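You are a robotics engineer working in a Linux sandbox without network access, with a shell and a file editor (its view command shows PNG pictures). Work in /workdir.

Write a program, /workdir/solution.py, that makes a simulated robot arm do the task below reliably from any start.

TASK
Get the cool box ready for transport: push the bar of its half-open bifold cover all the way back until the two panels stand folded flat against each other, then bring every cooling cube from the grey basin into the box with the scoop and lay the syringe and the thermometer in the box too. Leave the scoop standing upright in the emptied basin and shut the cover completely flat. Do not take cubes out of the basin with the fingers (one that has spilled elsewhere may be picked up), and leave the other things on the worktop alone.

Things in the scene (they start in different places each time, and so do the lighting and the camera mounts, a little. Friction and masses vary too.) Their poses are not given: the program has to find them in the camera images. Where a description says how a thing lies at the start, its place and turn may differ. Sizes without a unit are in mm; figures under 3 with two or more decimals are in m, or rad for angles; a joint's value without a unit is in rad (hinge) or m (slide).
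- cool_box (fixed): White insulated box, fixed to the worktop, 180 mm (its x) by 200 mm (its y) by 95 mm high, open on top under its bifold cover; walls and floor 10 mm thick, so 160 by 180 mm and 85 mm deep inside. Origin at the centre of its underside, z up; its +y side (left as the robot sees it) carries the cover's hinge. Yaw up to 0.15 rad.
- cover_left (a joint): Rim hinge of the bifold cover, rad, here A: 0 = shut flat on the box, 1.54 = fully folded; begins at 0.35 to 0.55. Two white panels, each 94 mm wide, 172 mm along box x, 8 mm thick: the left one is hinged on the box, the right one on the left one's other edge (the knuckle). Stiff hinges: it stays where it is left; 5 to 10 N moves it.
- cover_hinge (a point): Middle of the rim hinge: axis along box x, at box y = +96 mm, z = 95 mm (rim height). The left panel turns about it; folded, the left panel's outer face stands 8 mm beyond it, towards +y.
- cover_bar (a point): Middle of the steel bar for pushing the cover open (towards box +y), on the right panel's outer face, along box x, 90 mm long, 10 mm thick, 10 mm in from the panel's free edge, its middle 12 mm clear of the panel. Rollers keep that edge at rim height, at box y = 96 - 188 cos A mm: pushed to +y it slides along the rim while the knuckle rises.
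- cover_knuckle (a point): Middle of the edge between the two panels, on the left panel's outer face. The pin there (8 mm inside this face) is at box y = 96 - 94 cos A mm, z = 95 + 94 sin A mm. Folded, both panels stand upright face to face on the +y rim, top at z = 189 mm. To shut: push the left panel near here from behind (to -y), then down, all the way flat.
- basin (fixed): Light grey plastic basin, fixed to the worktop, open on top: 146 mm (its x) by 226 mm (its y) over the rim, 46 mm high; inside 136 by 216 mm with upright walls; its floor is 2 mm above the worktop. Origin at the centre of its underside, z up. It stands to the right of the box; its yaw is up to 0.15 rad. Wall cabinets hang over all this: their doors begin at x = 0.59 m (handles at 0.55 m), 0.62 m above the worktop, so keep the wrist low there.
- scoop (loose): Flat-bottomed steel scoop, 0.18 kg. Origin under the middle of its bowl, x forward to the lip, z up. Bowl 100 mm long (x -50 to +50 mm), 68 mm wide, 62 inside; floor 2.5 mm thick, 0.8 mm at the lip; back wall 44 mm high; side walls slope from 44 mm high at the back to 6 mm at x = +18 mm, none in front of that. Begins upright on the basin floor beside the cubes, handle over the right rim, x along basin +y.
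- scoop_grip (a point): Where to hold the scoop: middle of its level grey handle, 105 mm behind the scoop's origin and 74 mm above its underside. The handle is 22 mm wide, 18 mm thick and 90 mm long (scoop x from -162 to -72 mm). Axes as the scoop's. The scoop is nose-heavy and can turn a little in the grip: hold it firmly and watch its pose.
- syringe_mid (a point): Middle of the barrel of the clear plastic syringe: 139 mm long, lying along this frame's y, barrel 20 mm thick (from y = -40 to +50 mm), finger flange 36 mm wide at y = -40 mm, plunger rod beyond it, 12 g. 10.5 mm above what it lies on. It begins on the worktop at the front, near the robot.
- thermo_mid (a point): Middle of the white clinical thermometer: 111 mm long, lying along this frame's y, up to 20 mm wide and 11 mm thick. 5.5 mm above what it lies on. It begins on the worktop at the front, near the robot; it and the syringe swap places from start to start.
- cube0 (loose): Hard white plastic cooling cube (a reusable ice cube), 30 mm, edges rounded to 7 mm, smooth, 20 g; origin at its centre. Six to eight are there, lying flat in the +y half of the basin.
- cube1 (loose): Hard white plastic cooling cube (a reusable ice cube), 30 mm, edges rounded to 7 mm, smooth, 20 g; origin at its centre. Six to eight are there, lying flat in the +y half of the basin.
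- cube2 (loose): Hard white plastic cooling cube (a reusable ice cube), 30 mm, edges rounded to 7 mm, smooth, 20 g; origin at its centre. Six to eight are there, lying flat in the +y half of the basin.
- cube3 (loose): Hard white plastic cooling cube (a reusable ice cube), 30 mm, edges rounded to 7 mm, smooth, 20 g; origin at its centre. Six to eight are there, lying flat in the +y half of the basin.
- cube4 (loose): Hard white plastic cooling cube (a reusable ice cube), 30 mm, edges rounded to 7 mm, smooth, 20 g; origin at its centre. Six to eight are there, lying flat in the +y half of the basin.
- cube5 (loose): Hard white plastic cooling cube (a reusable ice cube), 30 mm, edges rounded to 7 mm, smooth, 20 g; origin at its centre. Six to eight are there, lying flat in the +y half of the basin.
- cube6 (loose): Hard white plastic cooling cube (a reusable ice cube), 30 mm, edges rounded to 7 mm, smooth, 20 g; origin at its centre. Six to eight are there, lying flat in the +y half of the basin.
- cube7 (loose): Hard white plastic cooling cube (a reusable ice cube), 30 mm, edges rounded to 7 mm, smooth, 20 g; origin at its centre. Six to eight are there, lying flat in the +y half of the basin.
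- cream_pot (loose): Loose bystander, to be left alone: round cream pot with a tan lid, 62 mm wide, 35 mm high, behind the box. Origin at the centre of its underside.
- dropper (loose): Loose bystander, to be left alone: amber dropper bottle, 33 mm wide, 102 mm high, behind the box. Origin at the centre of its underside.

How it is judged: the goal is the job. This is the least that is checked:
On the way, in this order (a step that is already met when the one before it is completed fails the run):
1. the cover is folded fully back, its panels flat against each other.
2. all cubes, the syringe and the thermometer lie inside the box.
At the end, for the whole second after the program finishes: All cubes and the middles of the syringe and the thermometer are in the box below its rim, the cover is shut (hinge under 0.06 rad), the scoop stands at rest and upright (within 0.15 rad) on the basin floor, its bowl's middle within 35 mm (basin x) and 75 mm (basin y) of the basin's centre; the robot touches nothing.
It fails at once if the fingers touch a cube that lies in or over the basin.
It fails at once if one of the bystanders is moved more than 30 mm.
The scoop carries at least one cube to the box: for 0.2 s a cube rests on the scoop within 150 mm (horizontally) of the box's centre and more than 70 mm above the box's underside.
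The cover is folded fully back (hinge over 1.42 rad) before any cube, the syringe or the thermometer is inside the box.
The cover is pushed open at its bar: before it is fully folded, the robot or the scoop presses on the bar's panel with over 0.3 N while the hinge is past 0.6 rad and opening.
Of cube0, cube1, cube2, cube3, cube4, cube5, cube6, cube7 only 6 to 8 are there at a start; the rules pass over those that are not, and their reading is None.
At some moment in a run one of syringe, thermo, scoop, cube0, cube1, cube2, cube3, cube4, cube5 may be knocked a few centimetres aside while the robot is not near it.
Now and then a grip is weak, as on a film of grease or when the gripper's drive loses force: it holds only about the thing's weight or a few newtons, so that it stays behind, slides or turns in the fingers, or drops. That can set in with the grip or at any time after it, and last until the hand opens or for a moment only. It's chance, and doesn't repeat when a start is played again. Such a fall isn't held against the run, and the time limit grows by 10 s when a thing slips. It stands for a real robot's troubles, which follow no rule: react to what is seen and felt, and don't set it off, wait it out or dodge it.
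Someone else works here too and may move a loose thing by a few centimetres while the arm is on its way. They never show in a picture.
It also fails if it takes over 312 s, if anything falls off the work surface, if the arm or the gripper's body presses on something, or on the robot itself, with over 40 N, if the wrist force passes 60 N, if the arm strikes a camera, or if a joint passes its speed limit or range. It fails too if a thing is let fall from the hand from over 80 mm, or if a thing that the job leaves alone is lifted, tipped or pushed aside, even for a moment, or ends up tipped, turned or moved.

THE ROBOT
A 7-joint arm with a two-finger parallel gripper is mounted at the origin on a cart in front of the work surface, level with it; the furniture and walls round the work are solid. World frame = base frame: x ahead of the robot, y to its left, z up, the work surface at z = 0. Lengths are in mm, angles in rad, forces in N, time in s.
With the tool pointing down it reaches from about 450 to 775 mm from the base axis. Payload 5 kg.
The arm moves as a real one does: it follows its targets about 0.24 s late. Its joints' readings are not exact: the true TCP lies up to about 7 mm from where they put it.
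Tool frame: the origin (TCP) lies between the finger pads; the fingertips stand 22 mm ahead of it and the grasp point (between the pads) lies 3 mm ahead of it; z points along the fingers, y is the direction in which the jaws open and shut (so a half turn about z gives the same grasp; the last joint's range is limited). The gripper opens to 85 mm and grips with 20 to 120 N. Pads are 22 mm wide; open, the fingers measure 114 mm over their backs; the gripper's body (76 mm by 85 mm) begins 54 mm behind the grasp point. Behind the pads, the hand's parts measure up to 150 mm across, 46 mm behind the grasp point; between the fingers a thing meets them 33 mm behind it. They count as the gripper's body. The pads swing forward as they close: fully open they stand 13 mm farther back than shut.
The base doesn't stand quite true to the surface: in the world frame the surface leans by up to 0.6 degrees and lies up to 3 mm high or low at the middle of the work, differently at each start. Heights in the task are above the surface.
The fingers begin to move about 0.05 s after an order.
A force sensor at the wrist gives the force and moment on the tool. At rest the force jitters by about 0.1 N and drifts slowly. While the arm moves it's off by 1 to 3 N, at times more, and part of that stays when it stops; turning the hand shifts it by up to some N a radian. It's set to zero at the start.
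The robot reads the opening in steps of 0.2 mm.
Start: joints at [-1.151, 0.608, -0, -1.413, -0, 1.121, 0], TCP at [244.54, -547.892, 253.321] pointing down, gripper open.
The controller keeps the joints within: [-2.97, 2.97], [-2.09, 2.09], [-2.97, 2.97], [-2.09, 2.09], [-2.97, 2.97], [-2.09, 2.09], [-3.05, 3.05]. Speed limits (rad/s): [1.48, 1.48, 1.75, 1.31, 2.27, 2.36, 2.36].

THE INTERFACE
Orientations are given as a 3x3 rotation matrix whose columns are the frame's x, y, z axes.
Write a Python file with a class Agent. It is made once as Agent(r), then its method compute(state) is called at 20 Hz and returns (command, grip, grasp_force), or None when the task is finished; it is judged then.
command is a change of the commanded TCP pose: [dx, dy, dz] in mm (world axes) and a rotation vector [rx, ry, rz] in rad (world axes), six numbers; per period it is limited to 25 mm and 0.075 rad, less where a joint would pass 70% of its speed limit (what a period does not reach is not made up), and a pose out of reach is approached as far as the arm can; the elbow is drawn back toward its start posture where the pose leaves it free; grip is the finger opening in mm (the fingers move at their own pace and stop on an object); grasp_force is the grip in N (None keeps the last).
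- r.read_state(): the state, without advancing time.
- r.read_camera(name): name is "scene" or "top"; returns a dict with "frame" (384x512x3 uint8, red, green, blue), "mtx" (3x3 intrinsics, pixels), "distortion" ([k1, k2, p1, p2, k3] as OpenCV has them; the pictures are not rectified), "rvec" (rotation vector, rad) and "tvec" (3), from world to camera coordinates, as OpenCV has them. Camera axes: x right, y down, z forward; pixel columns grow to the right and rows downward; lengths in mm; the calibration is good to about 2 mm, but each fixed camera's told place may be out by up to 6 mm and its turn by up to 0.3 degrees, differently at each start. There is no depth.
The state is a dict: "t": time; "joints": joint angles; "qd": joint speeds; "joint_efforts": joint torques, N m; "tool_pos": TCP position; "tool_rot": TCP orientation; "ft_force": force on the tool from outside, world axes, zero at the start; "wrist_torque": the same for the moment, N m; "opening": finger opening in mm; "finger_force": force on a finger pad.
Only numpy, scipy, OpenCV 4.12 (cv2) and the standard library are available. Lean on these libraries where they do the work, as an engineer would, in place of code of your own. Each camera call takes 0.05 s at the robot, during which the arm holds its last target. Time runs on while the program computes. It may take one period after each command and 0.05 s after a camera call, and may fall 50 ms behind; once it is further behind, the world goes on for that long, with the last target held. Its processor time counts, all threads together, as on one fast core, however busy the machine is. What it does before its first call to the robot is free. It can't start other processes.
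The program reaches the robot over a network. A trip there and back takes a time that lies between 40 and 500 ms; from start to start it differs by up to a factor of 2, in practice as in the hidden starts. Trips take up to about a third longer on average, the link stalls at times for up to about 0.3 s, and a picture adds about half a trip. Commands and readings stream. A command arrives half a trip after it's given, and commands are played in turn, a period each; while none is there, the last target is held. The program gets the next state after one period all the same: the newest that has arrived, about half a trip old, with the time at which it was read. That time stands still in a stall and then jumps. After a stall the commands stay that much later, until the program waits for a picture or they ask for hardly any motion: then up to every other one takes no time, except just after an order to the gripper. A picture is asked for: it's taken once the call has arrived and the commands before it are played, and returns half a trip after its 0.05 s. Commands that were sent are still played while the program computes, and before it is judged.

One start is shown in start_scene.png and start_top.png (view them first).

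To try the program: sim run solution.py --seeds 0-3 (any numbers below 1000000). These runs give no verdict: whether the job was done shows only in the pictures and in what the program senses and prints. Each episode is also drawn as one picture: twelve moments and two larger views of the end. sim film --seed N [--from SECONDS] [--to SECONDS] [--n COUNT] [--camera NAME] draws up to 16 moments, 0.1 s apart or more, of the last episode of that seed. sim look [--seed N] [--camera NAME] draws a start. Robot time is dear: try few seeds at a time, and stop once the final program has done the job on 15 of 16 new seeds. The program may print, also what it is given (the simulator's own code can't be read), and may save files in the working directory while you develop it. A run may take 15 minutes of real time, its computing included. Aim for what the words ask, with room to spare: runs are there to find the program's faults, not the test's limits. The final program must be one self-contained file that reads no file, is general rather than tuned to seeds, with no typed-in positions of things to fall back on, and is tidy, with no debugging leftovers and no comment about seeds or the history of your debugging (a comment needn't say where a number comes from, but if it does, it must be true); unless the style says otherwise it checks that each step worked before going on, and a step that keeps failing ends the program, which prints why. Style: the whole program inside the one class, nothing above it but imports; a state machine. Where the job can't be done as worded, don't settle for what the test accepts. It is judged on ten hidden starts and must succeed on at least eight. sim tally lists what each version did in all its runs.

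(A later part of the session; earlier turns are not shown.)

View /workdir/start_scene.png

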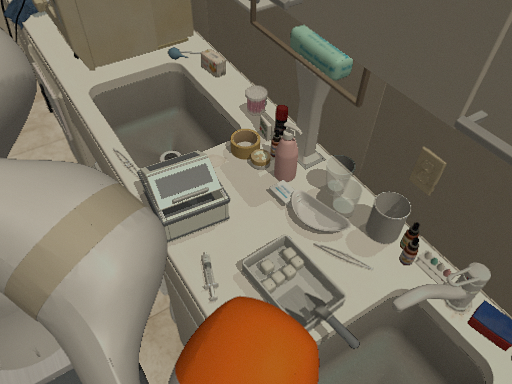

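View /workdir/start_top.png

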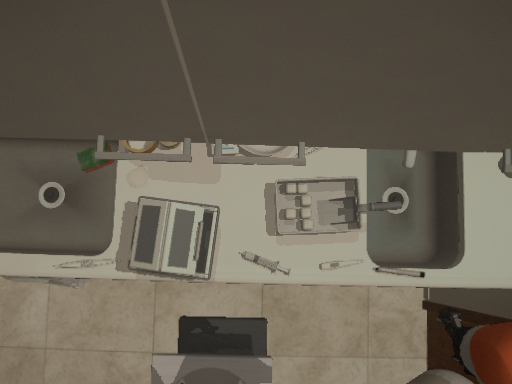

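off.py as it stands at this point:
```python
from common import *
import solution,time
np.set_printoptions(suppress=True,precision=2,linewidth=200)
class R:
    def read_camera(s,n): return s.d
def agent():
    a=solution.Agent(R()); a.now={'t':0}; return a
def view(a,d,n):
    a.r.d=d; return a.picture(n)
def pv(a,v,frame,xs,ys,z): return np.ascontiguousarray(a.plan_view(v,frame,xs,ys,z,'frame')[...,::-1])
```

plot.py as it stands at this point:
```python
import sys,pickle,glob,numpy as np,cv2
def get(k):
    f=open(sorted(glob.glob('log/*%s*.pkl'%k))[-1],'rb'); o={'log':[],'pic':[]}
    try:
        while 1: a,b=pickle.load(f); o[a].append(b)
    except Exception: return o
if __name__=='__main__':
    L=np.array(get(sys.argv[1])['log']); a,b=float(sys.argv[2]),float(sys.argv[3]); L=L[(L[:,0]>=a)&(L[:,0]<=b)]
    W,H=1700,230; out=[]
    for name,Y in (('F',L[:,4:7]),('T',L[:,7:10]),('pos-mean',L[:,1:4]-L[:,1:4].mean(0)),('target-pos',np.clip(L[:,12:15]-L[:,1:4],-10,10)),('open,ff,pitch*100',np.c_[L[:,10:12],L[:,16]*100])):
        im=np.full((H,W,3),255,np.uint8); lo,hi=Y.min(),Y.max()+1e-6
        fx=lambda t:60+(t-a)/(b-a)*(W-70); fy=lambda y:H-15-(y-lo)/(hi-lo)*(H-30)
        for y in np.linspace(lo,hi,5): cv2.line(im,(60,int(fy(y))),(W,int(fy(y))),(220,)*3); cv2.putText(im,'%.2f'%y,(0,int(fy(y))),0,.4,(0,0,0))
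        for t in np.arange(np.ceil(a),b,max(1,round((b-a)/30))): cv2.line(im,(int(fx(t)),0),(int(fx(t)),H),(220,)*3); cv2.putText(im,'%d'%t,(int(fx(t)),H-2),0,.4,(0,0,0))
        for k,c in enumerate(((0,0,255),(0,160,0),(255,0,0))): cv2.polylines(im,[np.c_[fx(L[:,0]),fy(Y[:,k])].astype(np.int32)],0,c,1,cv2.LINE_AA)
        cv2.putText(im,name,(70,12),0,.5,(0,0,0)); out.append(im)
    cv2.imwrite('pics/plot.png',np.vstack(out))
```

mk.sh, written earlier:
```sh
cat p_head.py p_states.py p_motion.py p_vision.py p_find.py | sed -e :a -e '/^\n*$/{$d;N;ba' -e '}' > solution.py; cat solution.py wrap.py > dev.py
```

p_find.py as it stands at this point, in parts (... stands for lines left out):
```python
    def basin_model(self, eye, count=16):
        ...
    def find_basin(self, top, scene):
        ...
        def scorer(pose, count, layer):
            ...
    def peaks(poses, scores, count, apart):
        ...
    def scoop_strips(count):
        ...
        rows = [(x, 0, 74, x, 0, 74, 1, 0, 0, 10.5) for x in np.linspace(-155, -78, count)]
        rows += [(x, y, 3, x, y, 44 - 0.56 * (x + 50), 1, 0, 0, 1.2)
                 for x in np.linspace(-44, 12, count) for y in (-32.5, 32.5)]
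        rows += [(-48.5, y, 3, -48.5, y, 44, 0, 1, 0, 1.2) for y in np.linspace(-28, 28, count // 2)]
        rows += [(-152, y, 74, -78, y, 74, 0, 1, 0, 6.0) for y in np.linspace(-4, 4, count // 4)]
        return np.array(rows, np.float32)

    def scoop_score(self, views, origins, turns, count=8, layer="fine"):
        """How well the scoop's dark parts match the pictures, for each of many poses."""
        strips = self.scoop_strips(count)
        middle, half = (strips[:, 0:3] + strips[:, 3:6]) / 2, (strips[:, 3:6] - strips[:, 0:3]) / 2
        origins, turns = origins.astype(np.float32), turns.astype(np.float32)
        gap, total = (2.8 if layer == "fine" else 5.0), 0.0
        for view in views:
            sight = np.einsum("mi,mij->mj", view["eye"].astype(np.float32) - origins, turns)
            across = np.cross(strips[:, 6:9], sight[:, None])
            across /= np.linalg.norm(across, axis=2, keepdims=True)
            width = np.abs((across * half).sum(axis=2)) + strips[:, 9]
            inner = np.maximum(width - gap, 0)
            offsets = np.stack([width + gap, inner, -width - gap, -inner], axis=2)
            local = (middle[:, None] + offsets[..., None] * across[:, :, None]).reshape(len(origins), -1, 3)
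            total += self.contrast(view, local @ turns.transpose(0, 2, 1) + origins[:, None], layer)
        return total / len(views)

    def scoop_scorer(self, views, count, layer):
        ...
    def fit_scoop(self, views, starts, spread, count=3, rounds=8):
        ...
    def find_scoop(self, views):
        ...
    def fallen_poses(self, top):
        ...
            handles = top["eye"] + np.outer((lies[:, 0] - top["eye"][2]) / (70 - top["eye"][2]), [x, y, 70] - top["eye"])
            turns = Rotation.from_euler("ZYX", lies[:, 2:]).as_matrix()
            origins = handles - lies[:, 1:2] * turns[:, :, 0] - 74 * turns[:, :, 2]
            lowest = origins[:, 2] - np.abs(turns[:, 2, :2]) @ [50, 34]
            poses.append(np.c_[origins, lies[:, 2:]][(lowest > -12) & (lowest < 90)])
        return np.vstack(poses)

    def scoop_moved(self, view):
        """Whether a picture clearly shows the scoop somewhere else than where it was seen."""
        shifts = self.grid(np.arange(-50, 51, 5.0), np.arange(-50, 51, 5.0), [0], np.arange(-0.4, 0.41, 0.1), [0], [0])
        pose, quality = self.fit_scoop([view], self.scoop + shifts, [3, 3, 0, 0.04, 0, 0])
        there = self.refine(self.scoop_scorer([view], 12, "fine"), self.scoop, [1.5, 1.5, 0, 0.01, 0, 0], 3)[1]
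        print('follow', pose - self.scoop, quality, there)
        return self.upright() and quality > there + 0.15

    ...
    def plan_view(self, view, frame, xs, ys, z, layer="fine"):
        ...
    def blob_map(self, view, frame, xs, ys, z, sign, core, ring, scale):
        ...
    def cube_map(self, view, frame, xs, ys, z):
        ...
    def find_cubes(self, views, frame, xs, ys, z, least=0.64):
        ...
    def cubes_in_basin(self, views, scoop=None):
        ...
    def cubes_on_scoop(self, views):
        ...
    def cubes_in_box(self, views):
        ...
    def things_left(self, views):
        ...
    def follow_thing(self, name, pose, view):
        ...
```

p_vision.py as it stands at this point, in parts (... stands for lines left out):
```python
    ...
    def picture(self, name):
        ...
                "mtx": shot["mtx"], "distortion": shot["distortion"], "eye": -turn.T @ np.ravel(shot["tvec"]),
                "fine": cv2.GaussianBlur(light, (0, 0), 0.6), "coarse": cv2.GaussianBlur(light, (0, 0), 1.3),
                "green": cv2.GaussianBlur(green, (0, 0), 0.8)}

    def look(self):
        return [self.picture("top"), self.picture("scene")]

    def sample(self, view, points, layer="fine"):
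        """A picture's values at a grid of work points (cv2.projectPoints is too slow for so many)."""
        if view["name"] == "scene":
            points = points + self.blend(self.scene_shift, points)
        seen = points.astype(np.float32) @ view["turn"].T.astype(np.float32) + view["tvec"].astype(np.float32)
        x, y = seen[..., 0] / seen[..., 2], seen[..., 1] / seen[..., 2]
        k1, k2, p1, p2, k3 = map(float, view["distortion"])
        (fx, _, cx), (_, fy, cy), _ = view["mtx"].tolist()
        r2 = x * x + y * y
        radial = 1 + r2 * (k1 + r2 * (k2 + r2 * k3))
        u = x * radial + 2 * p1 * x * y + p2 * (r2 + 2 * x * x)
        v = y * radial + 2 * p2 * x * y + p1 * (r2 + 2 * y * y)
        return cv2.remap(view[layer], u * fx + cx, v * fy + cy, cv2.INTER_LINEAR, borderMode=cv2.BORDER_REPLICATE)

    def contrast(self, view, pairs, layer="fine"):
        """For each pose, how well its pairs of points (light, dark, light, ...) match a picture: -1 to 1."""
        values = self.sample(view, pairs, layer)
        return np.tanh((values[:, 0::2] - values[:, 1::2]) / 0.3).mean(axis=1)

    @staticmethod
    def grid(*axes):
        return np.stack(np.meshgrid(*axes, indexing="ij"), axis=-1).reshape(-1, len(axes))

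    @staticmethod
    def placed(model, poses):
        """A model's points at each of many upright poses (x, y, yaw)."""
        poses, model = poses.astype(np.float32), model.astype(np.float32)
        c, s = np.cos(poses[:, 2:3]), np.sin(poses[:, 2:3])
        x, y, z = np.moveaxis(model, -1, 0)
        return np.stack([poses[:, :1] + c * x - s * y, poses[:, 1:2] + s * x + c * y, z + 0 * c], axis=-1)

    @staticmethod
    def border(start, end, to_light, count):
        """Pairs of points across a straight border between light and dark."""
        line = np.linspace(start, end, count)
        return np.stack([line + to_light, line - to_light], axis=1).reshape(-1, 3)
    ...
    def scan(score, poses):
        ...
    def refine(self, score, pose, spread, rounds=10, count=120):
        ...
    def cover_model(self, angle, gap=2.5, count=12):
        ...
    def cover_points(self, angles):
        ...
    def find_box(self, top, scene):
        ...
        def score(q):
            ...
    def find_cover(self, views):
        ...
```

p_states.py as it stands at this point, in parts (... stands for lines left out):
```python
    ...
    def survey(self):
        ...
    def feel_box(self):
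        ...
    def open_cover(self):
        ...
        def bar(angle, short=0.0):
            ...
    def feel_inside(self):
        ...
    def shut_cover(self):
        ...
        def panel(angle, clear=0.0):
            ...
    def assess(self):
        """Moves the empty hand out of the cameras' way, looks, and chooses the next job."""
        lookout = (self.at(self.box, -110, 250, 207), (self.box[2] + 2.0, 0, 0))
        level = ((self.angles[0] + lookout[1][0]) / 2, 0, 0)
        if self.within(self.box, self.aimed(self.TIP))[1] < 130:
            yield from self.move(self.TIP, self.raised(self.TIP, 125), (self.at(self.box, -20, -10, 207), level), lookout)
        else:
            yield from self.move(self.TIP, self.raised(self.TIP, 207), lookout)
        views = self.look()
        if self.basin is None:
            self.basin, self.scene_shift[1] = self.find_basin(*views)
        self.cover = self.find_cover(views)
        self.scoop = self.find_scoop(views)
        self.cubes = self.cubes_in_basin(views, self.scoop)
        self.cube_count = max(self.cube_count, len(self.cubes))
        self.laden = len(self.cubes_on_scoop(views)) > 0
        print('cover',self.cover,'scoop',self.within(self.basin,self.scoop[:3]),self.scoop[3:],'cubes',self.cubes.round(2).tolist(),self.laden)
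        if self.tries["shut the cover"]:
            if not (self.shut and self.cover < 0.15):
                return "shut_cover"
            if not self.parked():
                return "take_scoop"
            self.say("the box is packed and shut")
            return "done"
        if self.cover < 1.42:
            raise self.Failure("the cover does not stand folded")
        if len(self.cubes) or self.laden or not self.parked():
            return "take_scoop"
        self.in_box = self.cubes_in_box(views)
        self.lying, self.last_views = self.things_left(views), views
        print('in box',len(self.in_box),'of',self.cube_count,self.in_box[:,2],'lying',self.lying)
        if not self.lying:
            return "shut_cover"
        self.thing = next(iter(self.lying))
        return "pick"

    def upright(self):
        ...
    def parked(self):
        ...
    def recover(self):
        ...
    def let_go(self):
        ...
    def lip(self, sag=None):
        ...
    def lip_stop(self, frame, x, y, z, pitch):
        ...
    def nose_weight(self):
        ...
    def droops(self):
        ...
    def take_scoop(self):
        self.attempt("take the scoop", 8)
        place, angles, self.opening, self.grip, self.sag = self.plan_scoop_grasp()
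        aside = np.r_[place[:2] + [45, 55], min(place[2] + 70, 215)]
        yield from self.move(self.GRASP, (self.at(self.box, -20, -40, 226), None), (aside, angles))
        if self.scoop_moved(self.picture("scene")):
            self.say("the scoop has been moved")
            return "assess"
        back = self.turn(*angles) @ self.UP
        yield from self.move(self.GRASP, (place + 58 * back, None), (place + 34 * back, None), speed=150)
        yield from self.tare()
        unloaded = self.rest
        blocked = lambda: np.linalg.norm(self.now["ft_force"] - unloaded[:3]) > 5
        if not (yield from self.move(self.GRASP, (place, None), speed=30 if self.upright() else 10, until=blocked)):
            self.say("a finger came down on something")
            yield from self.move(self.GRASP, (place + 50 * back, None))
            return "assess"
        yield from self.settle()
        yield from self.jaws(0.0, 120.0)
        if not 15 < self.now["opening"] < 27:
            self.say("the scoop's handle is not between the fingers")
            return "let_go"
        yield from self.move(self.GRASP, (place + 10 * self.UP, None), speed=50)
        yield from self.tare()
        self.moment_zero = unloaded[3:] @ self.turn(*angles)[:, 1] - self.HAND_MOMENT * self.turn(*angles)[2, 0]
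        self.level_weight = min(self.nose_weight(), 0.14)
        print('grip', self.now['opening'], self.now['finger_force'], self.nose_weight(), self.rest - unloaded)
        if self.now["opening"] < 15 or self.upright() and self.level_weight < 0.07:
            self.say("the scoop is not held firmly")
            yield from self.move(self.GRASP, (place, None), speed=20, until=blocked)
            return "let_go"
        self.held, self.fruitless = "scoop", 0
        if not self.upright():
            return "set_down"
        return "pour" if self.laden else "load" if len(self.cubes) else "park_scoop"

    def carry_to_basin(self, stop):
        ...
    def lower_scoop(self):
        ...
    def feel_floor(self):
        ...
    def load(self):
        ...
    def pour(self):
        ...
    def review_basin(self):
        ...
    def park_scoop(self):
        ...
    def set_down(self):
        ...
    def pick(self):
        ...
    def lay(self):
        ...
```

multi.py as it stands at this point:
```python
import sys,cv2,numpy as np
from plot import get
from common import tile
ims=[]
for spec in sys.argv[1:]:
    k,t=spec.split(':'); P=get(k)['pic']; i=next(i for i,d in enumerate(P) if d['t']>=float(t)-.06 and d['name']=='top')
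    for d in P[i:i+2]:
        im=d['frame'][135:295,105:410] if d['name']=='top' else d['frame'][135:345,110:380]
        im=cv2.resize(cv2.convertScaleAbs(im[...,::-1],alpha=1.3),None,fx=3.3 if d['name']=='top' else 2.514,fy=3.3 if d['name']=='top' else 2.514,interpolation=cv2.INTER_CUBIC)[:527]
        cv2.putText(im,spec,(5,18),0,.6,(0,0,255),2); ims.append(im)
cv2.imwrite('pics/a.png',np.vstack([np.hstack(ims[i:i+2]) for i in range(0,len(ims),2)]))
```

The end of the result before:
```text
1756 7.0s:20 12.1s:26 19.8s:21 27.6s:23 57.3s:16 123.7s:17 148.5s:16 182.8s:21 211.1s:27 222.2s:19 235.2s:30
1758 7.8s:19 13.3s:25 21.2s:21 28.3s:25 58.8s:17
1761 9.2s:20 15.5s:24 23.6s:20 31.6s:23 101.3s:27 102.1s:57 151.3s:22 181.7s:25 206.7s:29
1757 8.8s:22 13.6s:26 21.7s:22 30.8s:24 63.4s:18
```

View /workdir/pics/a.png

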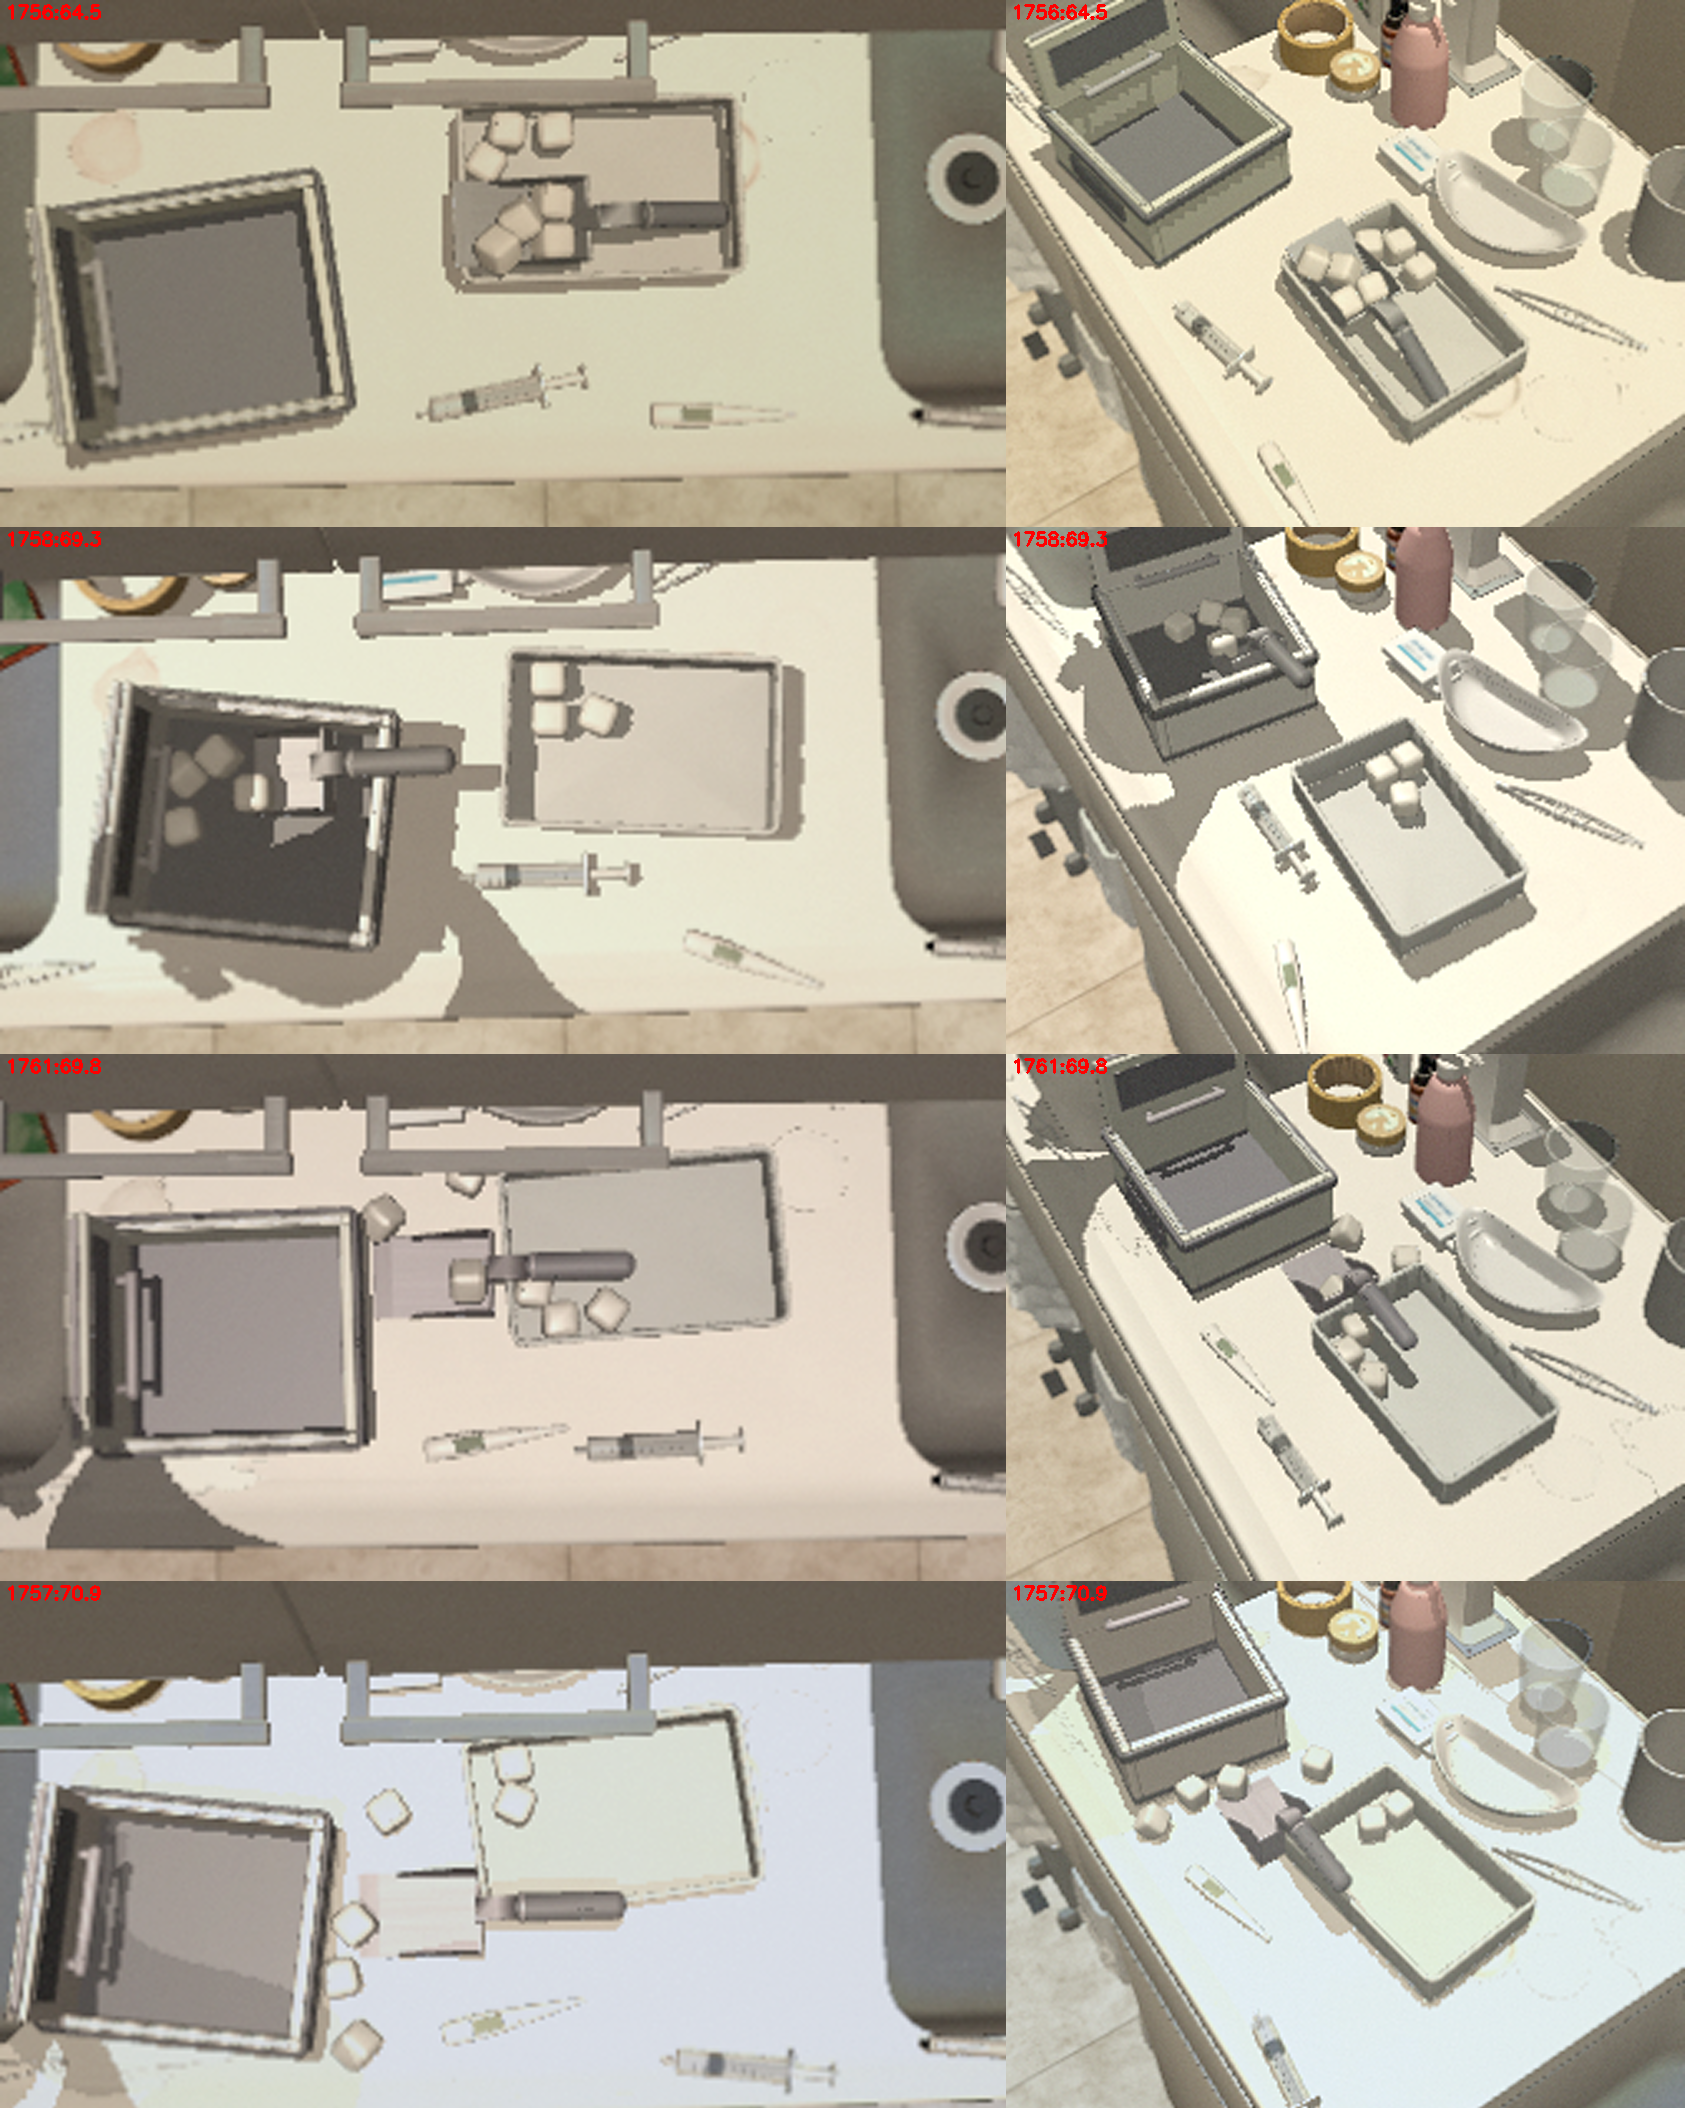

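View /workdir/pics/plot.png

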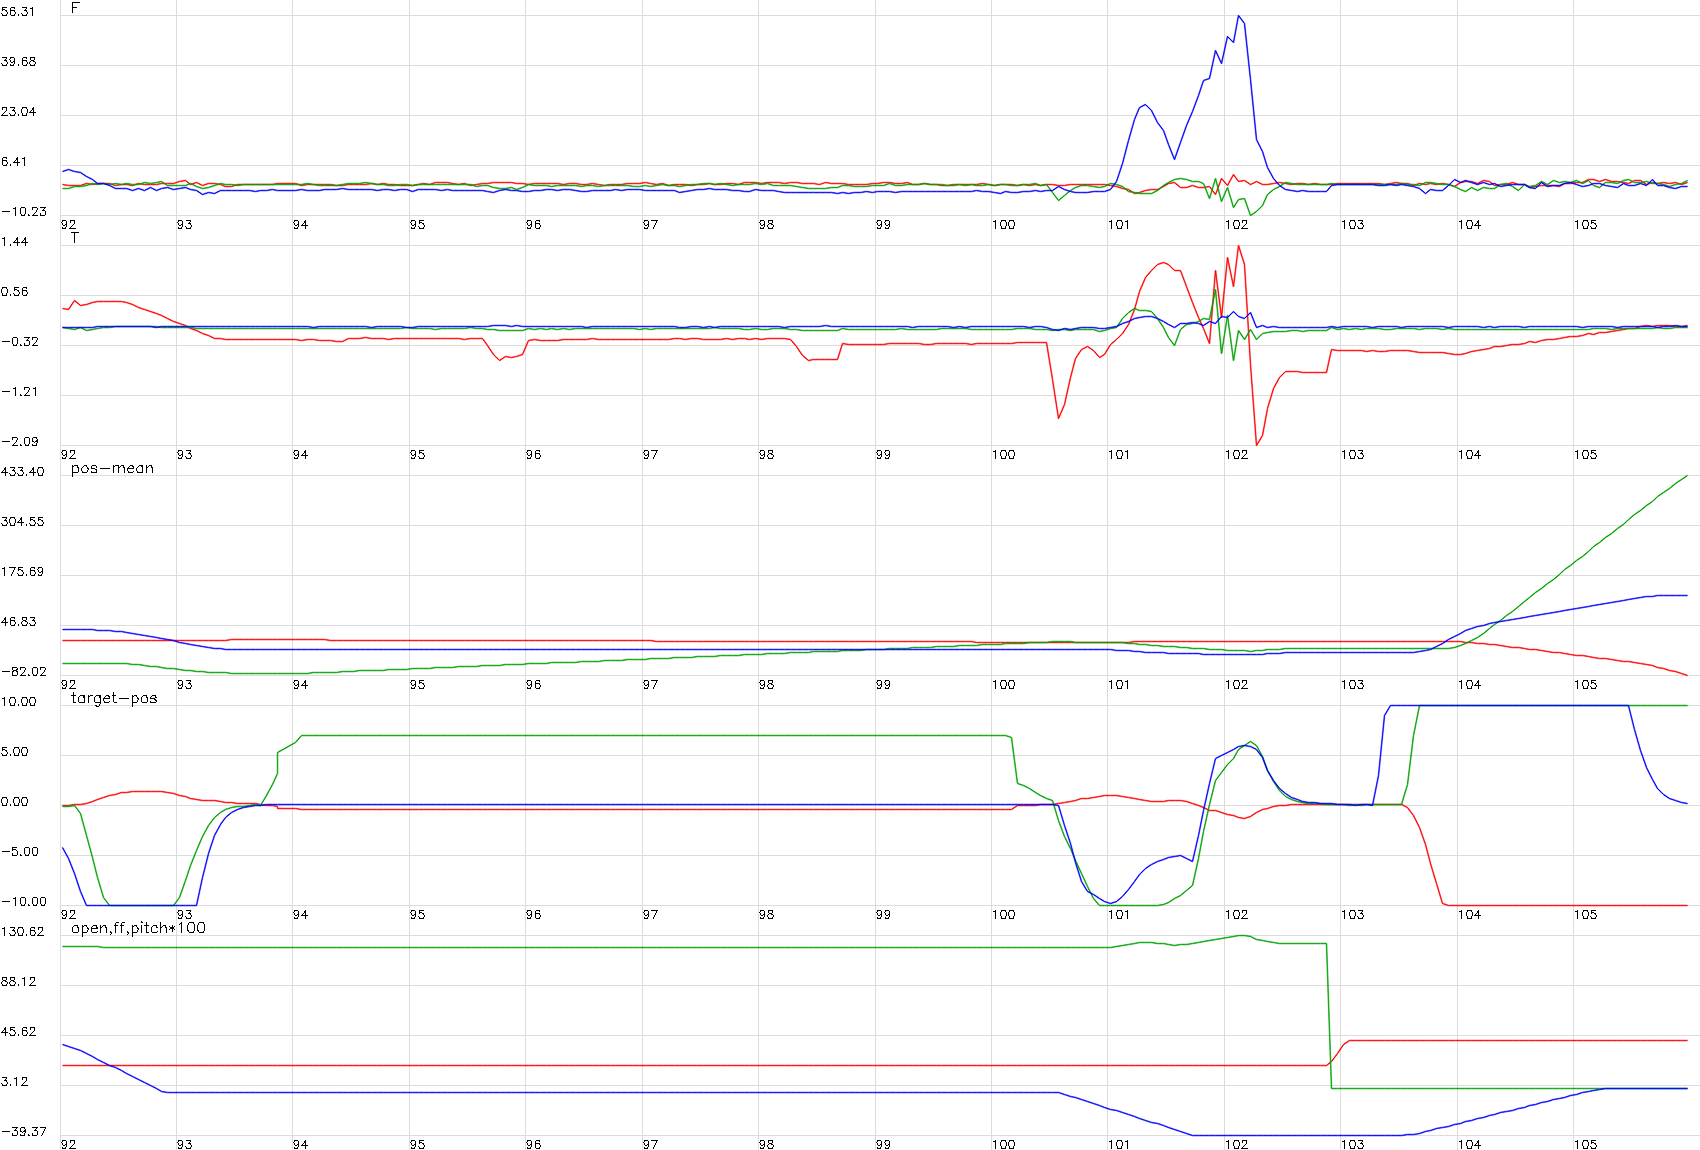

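```bash
cd /workdir; export OMP_NUM_THREADS=1; cat > ed.py <<'E'
def sub(f,a,b,new):
    s=open(f).read(); i=s.index(a); j=s.index(b,i+1) if b else len(s); open(f,'w').write(s[:i]+new+s[j:])
def rep(f,a,b):
    s=open(f).read(); assert a in s,(f,a); open(f,'w').write(s.replace(a,b))
E
python3 - <<'E'
from ed import *
sub('p_find.py','    def scoop_score(','    def scoop_moved','''    def scoop_score(self, views, poses, count, layer):
        """How well the scoop's dark parts match the pictures, for many poses (x, y, z, heading, pitch, roll)."""
        strips = self.scoop_strips(count)
        middle, half = (strips[:, 0:3] + strips[:, 3:6]) / 2, (strips[:, 3:6] - strips[:, 0:3]) / 2
        origins = poses[:, :3].astype(np.float32)
        turns = Rotation.from_euler("ZYX", poses[:, 3:]).as_matrix().astype(np.float32)
        gap, total = (5.0 if layer == "coarse" else 2.8), 0.0
        for view in views:
            sight = np.einsum("mi,mij->mj", view["eye"].astype(np.float32) - origins, turns)
            across = np.cross(strips[:, 6:9], sight[:, None])
            across /= np.linalg.norm(across, axis=2, keepdims=True)
            width = np.abs((across * half).sum(axis=2)) + strips[:, 9]
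            inner = np.maximum(width - gap, 0)
            offsets = np.stack([width + gap, inner, -width - gap, -inner], axis=2)
            local = (middle[:, None] + offsets[..., None] * across[:, :, None]).reshape(len(origins), -1, 3)
            total += self.contrast(view, local @ turns.transpose(0, 2, 1) + origins[:, None], layer)
        return total / len(views)

    def scoop_points(self, model, poses):
        return model @ Rotation.from_euler("ZYX", poses[:, 3:]).as_matrix().transpose(0, 2, 1) + poses[:, None, :3]

    def scoop_gap(self, poses):
        """How far the scoop would float above the worktop, the basin or the box; negative if sunk in."""
        underside = np.vstack([self.grid(np.linspace(-50, 50, 6), (-32, 32), [0]), self.grid(np.arange(-160, -70, 8.0), [0], [65])])
        points, ground = self.scoop_points(underside, poses), 0.0
        for frame, inside, wall, floor, top in ((self.box, (80, 90), 10, 10, 95), (self.basin, (68, 108), 5, 2, 46)):
            out = (np.abs(self.within(frame, points)[..., :2]) - inside).max(axis=2)
            ground = ground + np.interp(out, [0, 3, wall - 2, wall + 1], [floor, top, top, 0])
        return (points[..., 2] - ground).min(axis=1)

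    def fallen_score(self, views, poses, count, layer):
        """scoop_score(), helped by what has changed since the first look and by what the scoop can rest on."""
        body = np.vstack([self.grid(np.linspace(-30, 42, 4), (-24, 0, 24), [2]), self.grid(np.linspace(-155, -65, 10), [0], [74])])
        changed = np.mean([self.sample(view, self.scoop_points(body, poses), "same").mean(axis=1) for view in views], axis=0)
        misfit = np.interp(self.scoop_gap(poses), [-20, -2, 2, 12, 35, 60], [0.3, 0, 0, 0.06, 0.1, 0.3])
        return (0.55 * self.scoop_score(views, poses, count, layer) + 0.45 * self.scoop_score(views, poses, count, "same")
                - 0.4 * changed - misfit)

    def fit_scoop(self, score, views, starts, spread, count=3, rounds=8):
        """The best fit from the most promising of many poses."""
        scores = self.scan(lambda q: score(views, q, 4, "coarse"), starts)
        fits = [self.refine(lambda q: score(views, q, 12, "fine"), pose, spread, rounds)
                for pose in self.peaks(starts, scores, count, 10)]
        return max(fits, key=lambda result: result[1])

    def find_scoop(self, views):
        """The scoop's pose: standing in the basin, or else however it has fallen."""
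        spots = self.grid(np.arange(-40, 41, 5.0), np.arange(-66, 62, 5.0), [2], np.arange(-0.7, 0.71, 0.07), [0], [0])
        spots[:, :3] = self.placed(spots[:, :3], self.basin[None])[0]
        spots[:, 3] += self.basin[2] + np.pi / 2
        pose, quality = self.fit_scoop(self.scoop_score, views, spots, [3, 3, 0, 0.04, 0, 0])
        print('scoop quality', quality)
        if quality > 0.6 or quality > 0.45 and not self.tries["take the scoop"]:
            return pose
        fallen, match = self.fit_scoop(self.fallen_score, views, self.fallen_poses(views[0]), [4, 4, 4, 0.05, 0.07, 0.1], 6, 12)
        standing = self.fallen_score(views, pose[None], 12, "fine")[0]
        print('fallen', fallen, match, standing, self.scoop_gap(fallen[None]))
        if max(match, standing) < 0.4:
            raise self.Failure("the scoop is not to be seen")
        return pose if standing > match - 0.04 else fallen

    def fallen_poses(self, top):
        """Resting poses of the scoop that put its handle on one of the bars that are new in the top view."""
        xs, ys = np.arange(330, 760, 3.0), np.arange(self.basin[1] - 300, self.box[1] + 130, 3.0)
        light, same = (self.plan_view(top, (0, 0, 0), xs, ys, 70, layer) for layer in ("fine", "same"))
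        i, j = np.mgrid[-14:15, -14:15] * 3.0
        headings, maps = np.arange(24) * np.pi / 24, []
        for heading in headings:
            along, across = i * np.cos(heading) + j * np.sin(heading), j * np.cos(heading) - i * np.sin(heading)
            strips = [np.float32((abs(along) < 36) & (abs(across - offset) < half))
                      for offset, half in ((0, 8), (-16, 4), (16, 4))]
            middle, left, right = (cv2.filter2D(0.5 * light + same, -1, strip / strip.sum()) for strip in strips)
            maps.append(np.tanh((left - middle) / 0.6) + np.tanh((right - middle) / 0.6))
        bars = np.c_[self.grid(xs, ys), headings[np.argmax(maps, axis=0).ravel()]]
        poses = []
        for x, y, heading in self.peaks(bars, np.max(maps, axis=0).ravel(), 10, 30):
            lies = self.grid(np.arange(14, 175, 10.0), (-129, -117, -105), (heading, heading + np.pi),
                             np.arange(-0.75, 1.3, 0.15), (0, -0.4, 0.4))
            handles = top["eye"] + np.outer((lies[:, 0] - top["eye"][2]) / (70 - top["eye"][2]), [x, y, 70] - top["eye"])
            turns = Rotation.from_euler("ZYX", lies[:, 2:]).as_matrix()
            poses.append(np.c_[handles - lies[:, 1:2] * turns[:, :, 0] - 74 * turns[:, :, 2], lies[:, 2:]])
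        poses = np.vstack(poses)
        return poses[np.abs(self.scoop_gap(poses) - 12) < 22]

''')
rep('p_find.py','self.fit_scoop([view], self.scoop + shifts','self.fit_scoop(self.scoop_score, [view], self.scoop + shifts')
rep('p_find.py','self.refine(self.scoop_scorer([view], 12, "fine"),','self.refine(lambda q: self.scoop_score([view], q, 12, "fine"),')
rep('p_vision.py','''    def sample(''','''    @staticmethod
    def compare(views, earlier):
        """Adds a layer to each view: 0 where it is the same as an earlier view, down to -1 where it differs."""
        for view, old in zip(views, earlier):
            change = np.abs(view["fine"] - old["fine"]) + np.abs(view["green"] - old["green"]) / 2
            view["same"] = -np.tanh(np.maximum(change - 0.025, 0) / 0.12)

    def sample(''')
rep('p_states.py','''            self.basin, self.scene_shift[1] = self.find_basin(*views)
''','''            self.basin, self.scene_shift[1] = self.find_basin(*views)
            self.first_views = views
        self.compare(views, self.first_views)
''')
E
sh mk.sh; cat > t8.py <<'E'
from off import *
from plot import get
import sys
ims=[]
def setup(k,t):
    P=get(k)['pic']; i=next(i for i,d in enumerate(P) if d['t']>=t-.06 and d['name']=='top'); d=P[i]
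    a=agent(); a.box,a.basin,a.scene_shift,a.bias=d['box'],d['basin'],d['shift'],d['bias']; a.tries['take the scoop']=1
    a.first_view=view(a,P[0],'top'); a.first_views=[view(a,P[2],'top'),view(a,P[3],'scene')]
    V=[view(a,P[i],'top'),view(a,P[i+1],'scene')]; a.compare(V,a.first_views); return a,V
def px(a,v,P):
    P=P+(a.blend(a.scene_shift,P) if v['name']=='scene' else 0)
    return cv2.projectPoints(P,cv2.Rodrigues(v['turn'])[0],v['tvec'],v['mtx'],v['distortion'])[0].reshape(-1,2)
if __name__=='__main__':
  for spec in sys.argv[1:]:
    k,t=spec.split(':'); a,V=setup(k,float(t)); t0=time.time(); print(spec)
    try: q=a.find_scoop(V)
    except Exception as e: print(e); continue
    a.scoop=q; print(q,round(time.time()-t0,1))
    try: print(a.plan_scoop_grasp()[1])
    except Exception as e: print(e)
    M=np.array([[-162,0,74],[-72,0,74],[-50,0,44],[-50,34,44],[18,34,6],[50,34,0],[50,-34,0],[18,-34,6],[-50,-34,44],[-50,0,44.]])
    for v in V:
        u=px(a,v,a.scoop_points(M,q[None])[0]); c=u.mean(0).astype(int)-[60,45]
        im=cv2.resize(cv2.convertScaleAbs(v['frame'][c[1]:c[1]+90,c[0]:c[0]+120,::-1],alpha=1.3),None,fx=4,fy=4,interpolation=cv2.INTER_CUBIC)
        cv2.polylines(im,[((u-c+.5)*4).astype(np.int32)],0,(0,0,255)); ims.append(im)
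  cv2.imwrite('pics/a.png',tile(ims,4))
E
python3 t8.py 1756:64.5 1758:69.3 1761:69.8 1757:70.9 1761:106.5 1758:95; python3 multi.py 1761:135.5 1761:196.3; cp pics/a.png pics/b.png;  python3 t8.py 1756:64.5 1758:69.3 1761:69.8 1757:70.9 1761:106.5 1758:95 >/dev/null
```

View /workdir/pics/a.png

View /workdir/pics/b.png

```text
1756:64.5
scoop quality 0.33106690645217896
fallen [546.4  -97.82  30.6    1.55  -0.5    0.08] 0.8897092417452737 0.2987614989280701 [2.16]
[546.4  -97.82  30.6    1.55  -0.5    0.08] 7.2
scoop grasp [-95.   74.   -0.4  44. ] 9.461376349559409
[ 1.58 -0.11  0.07]
1758:69.3
scoop quality 0.40840643644332886
fallen [ 566.43 -237.78    4.1     1.44   -0.02    0.07] 0.5724826455116272 -0.05435233116149901 [-1.48]
[ 566.43 -237.78    4.1     1.44   -0.02    0.07] 7.4
scoop grasp [-95.  74.   0.  80.] 11.17381773002937
[ 1.44 -0.02  0.07]
1761:69.8
scoop quality 0.2552330791950226
fallen [564.06 -32.45   6.79   1.54   0.08   0.02] 0.9069882229464067 -0.01553090214729308 [2.02]
[564.06 -32.45   6.79   1.54   0.08   0.02] 7.4
scoop grasp [-95.  74.   0.  80.] 21.790896926377016
[1.54 0.08 0.02]
1757:70.9
scoop quality 0.26777204871177673
fallen [501.25 -27.56   5.88   1.56  -0.12   0.05] 0.8511903285980225 -0.035922666903251355 [-1.59]
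[501.25 -27.56   5.88   1.56  -0.12   0.05] 6.7
scoop grasp [-95.  74.   0.  80.] 36.343412383321464
[ 1.56 -0.12  0.05]
1761:106.5
scoop quality 0.5015640258789062
fallen [ 546.38 -122.44   28.97    1.66   -0.53    0.04] 0.5652552020381261 0.7117558717727661 [-2.05]
[ 551.4  -151.52    2.      1.64    0.      0.  ] 7.6
scoop grasp [-95.  74.   0.  80.] 10.999999999999986
[1.64 0.   0.  ]
1758:95
scoop quality 0.4077182412147522
fallen [ 566.23 -237.44    4.81    1.43   -0.03    0.08] 0.5716696381568909 -0.05684805214405059 [-1.13]
[ 566.23 -237.44    4.81    1.43   -0.03    0.08] 7.8
scoop grasp [-95.  74.   0.  80.] 11.133690735155
[ 1.43 -0.03  0.08]
```

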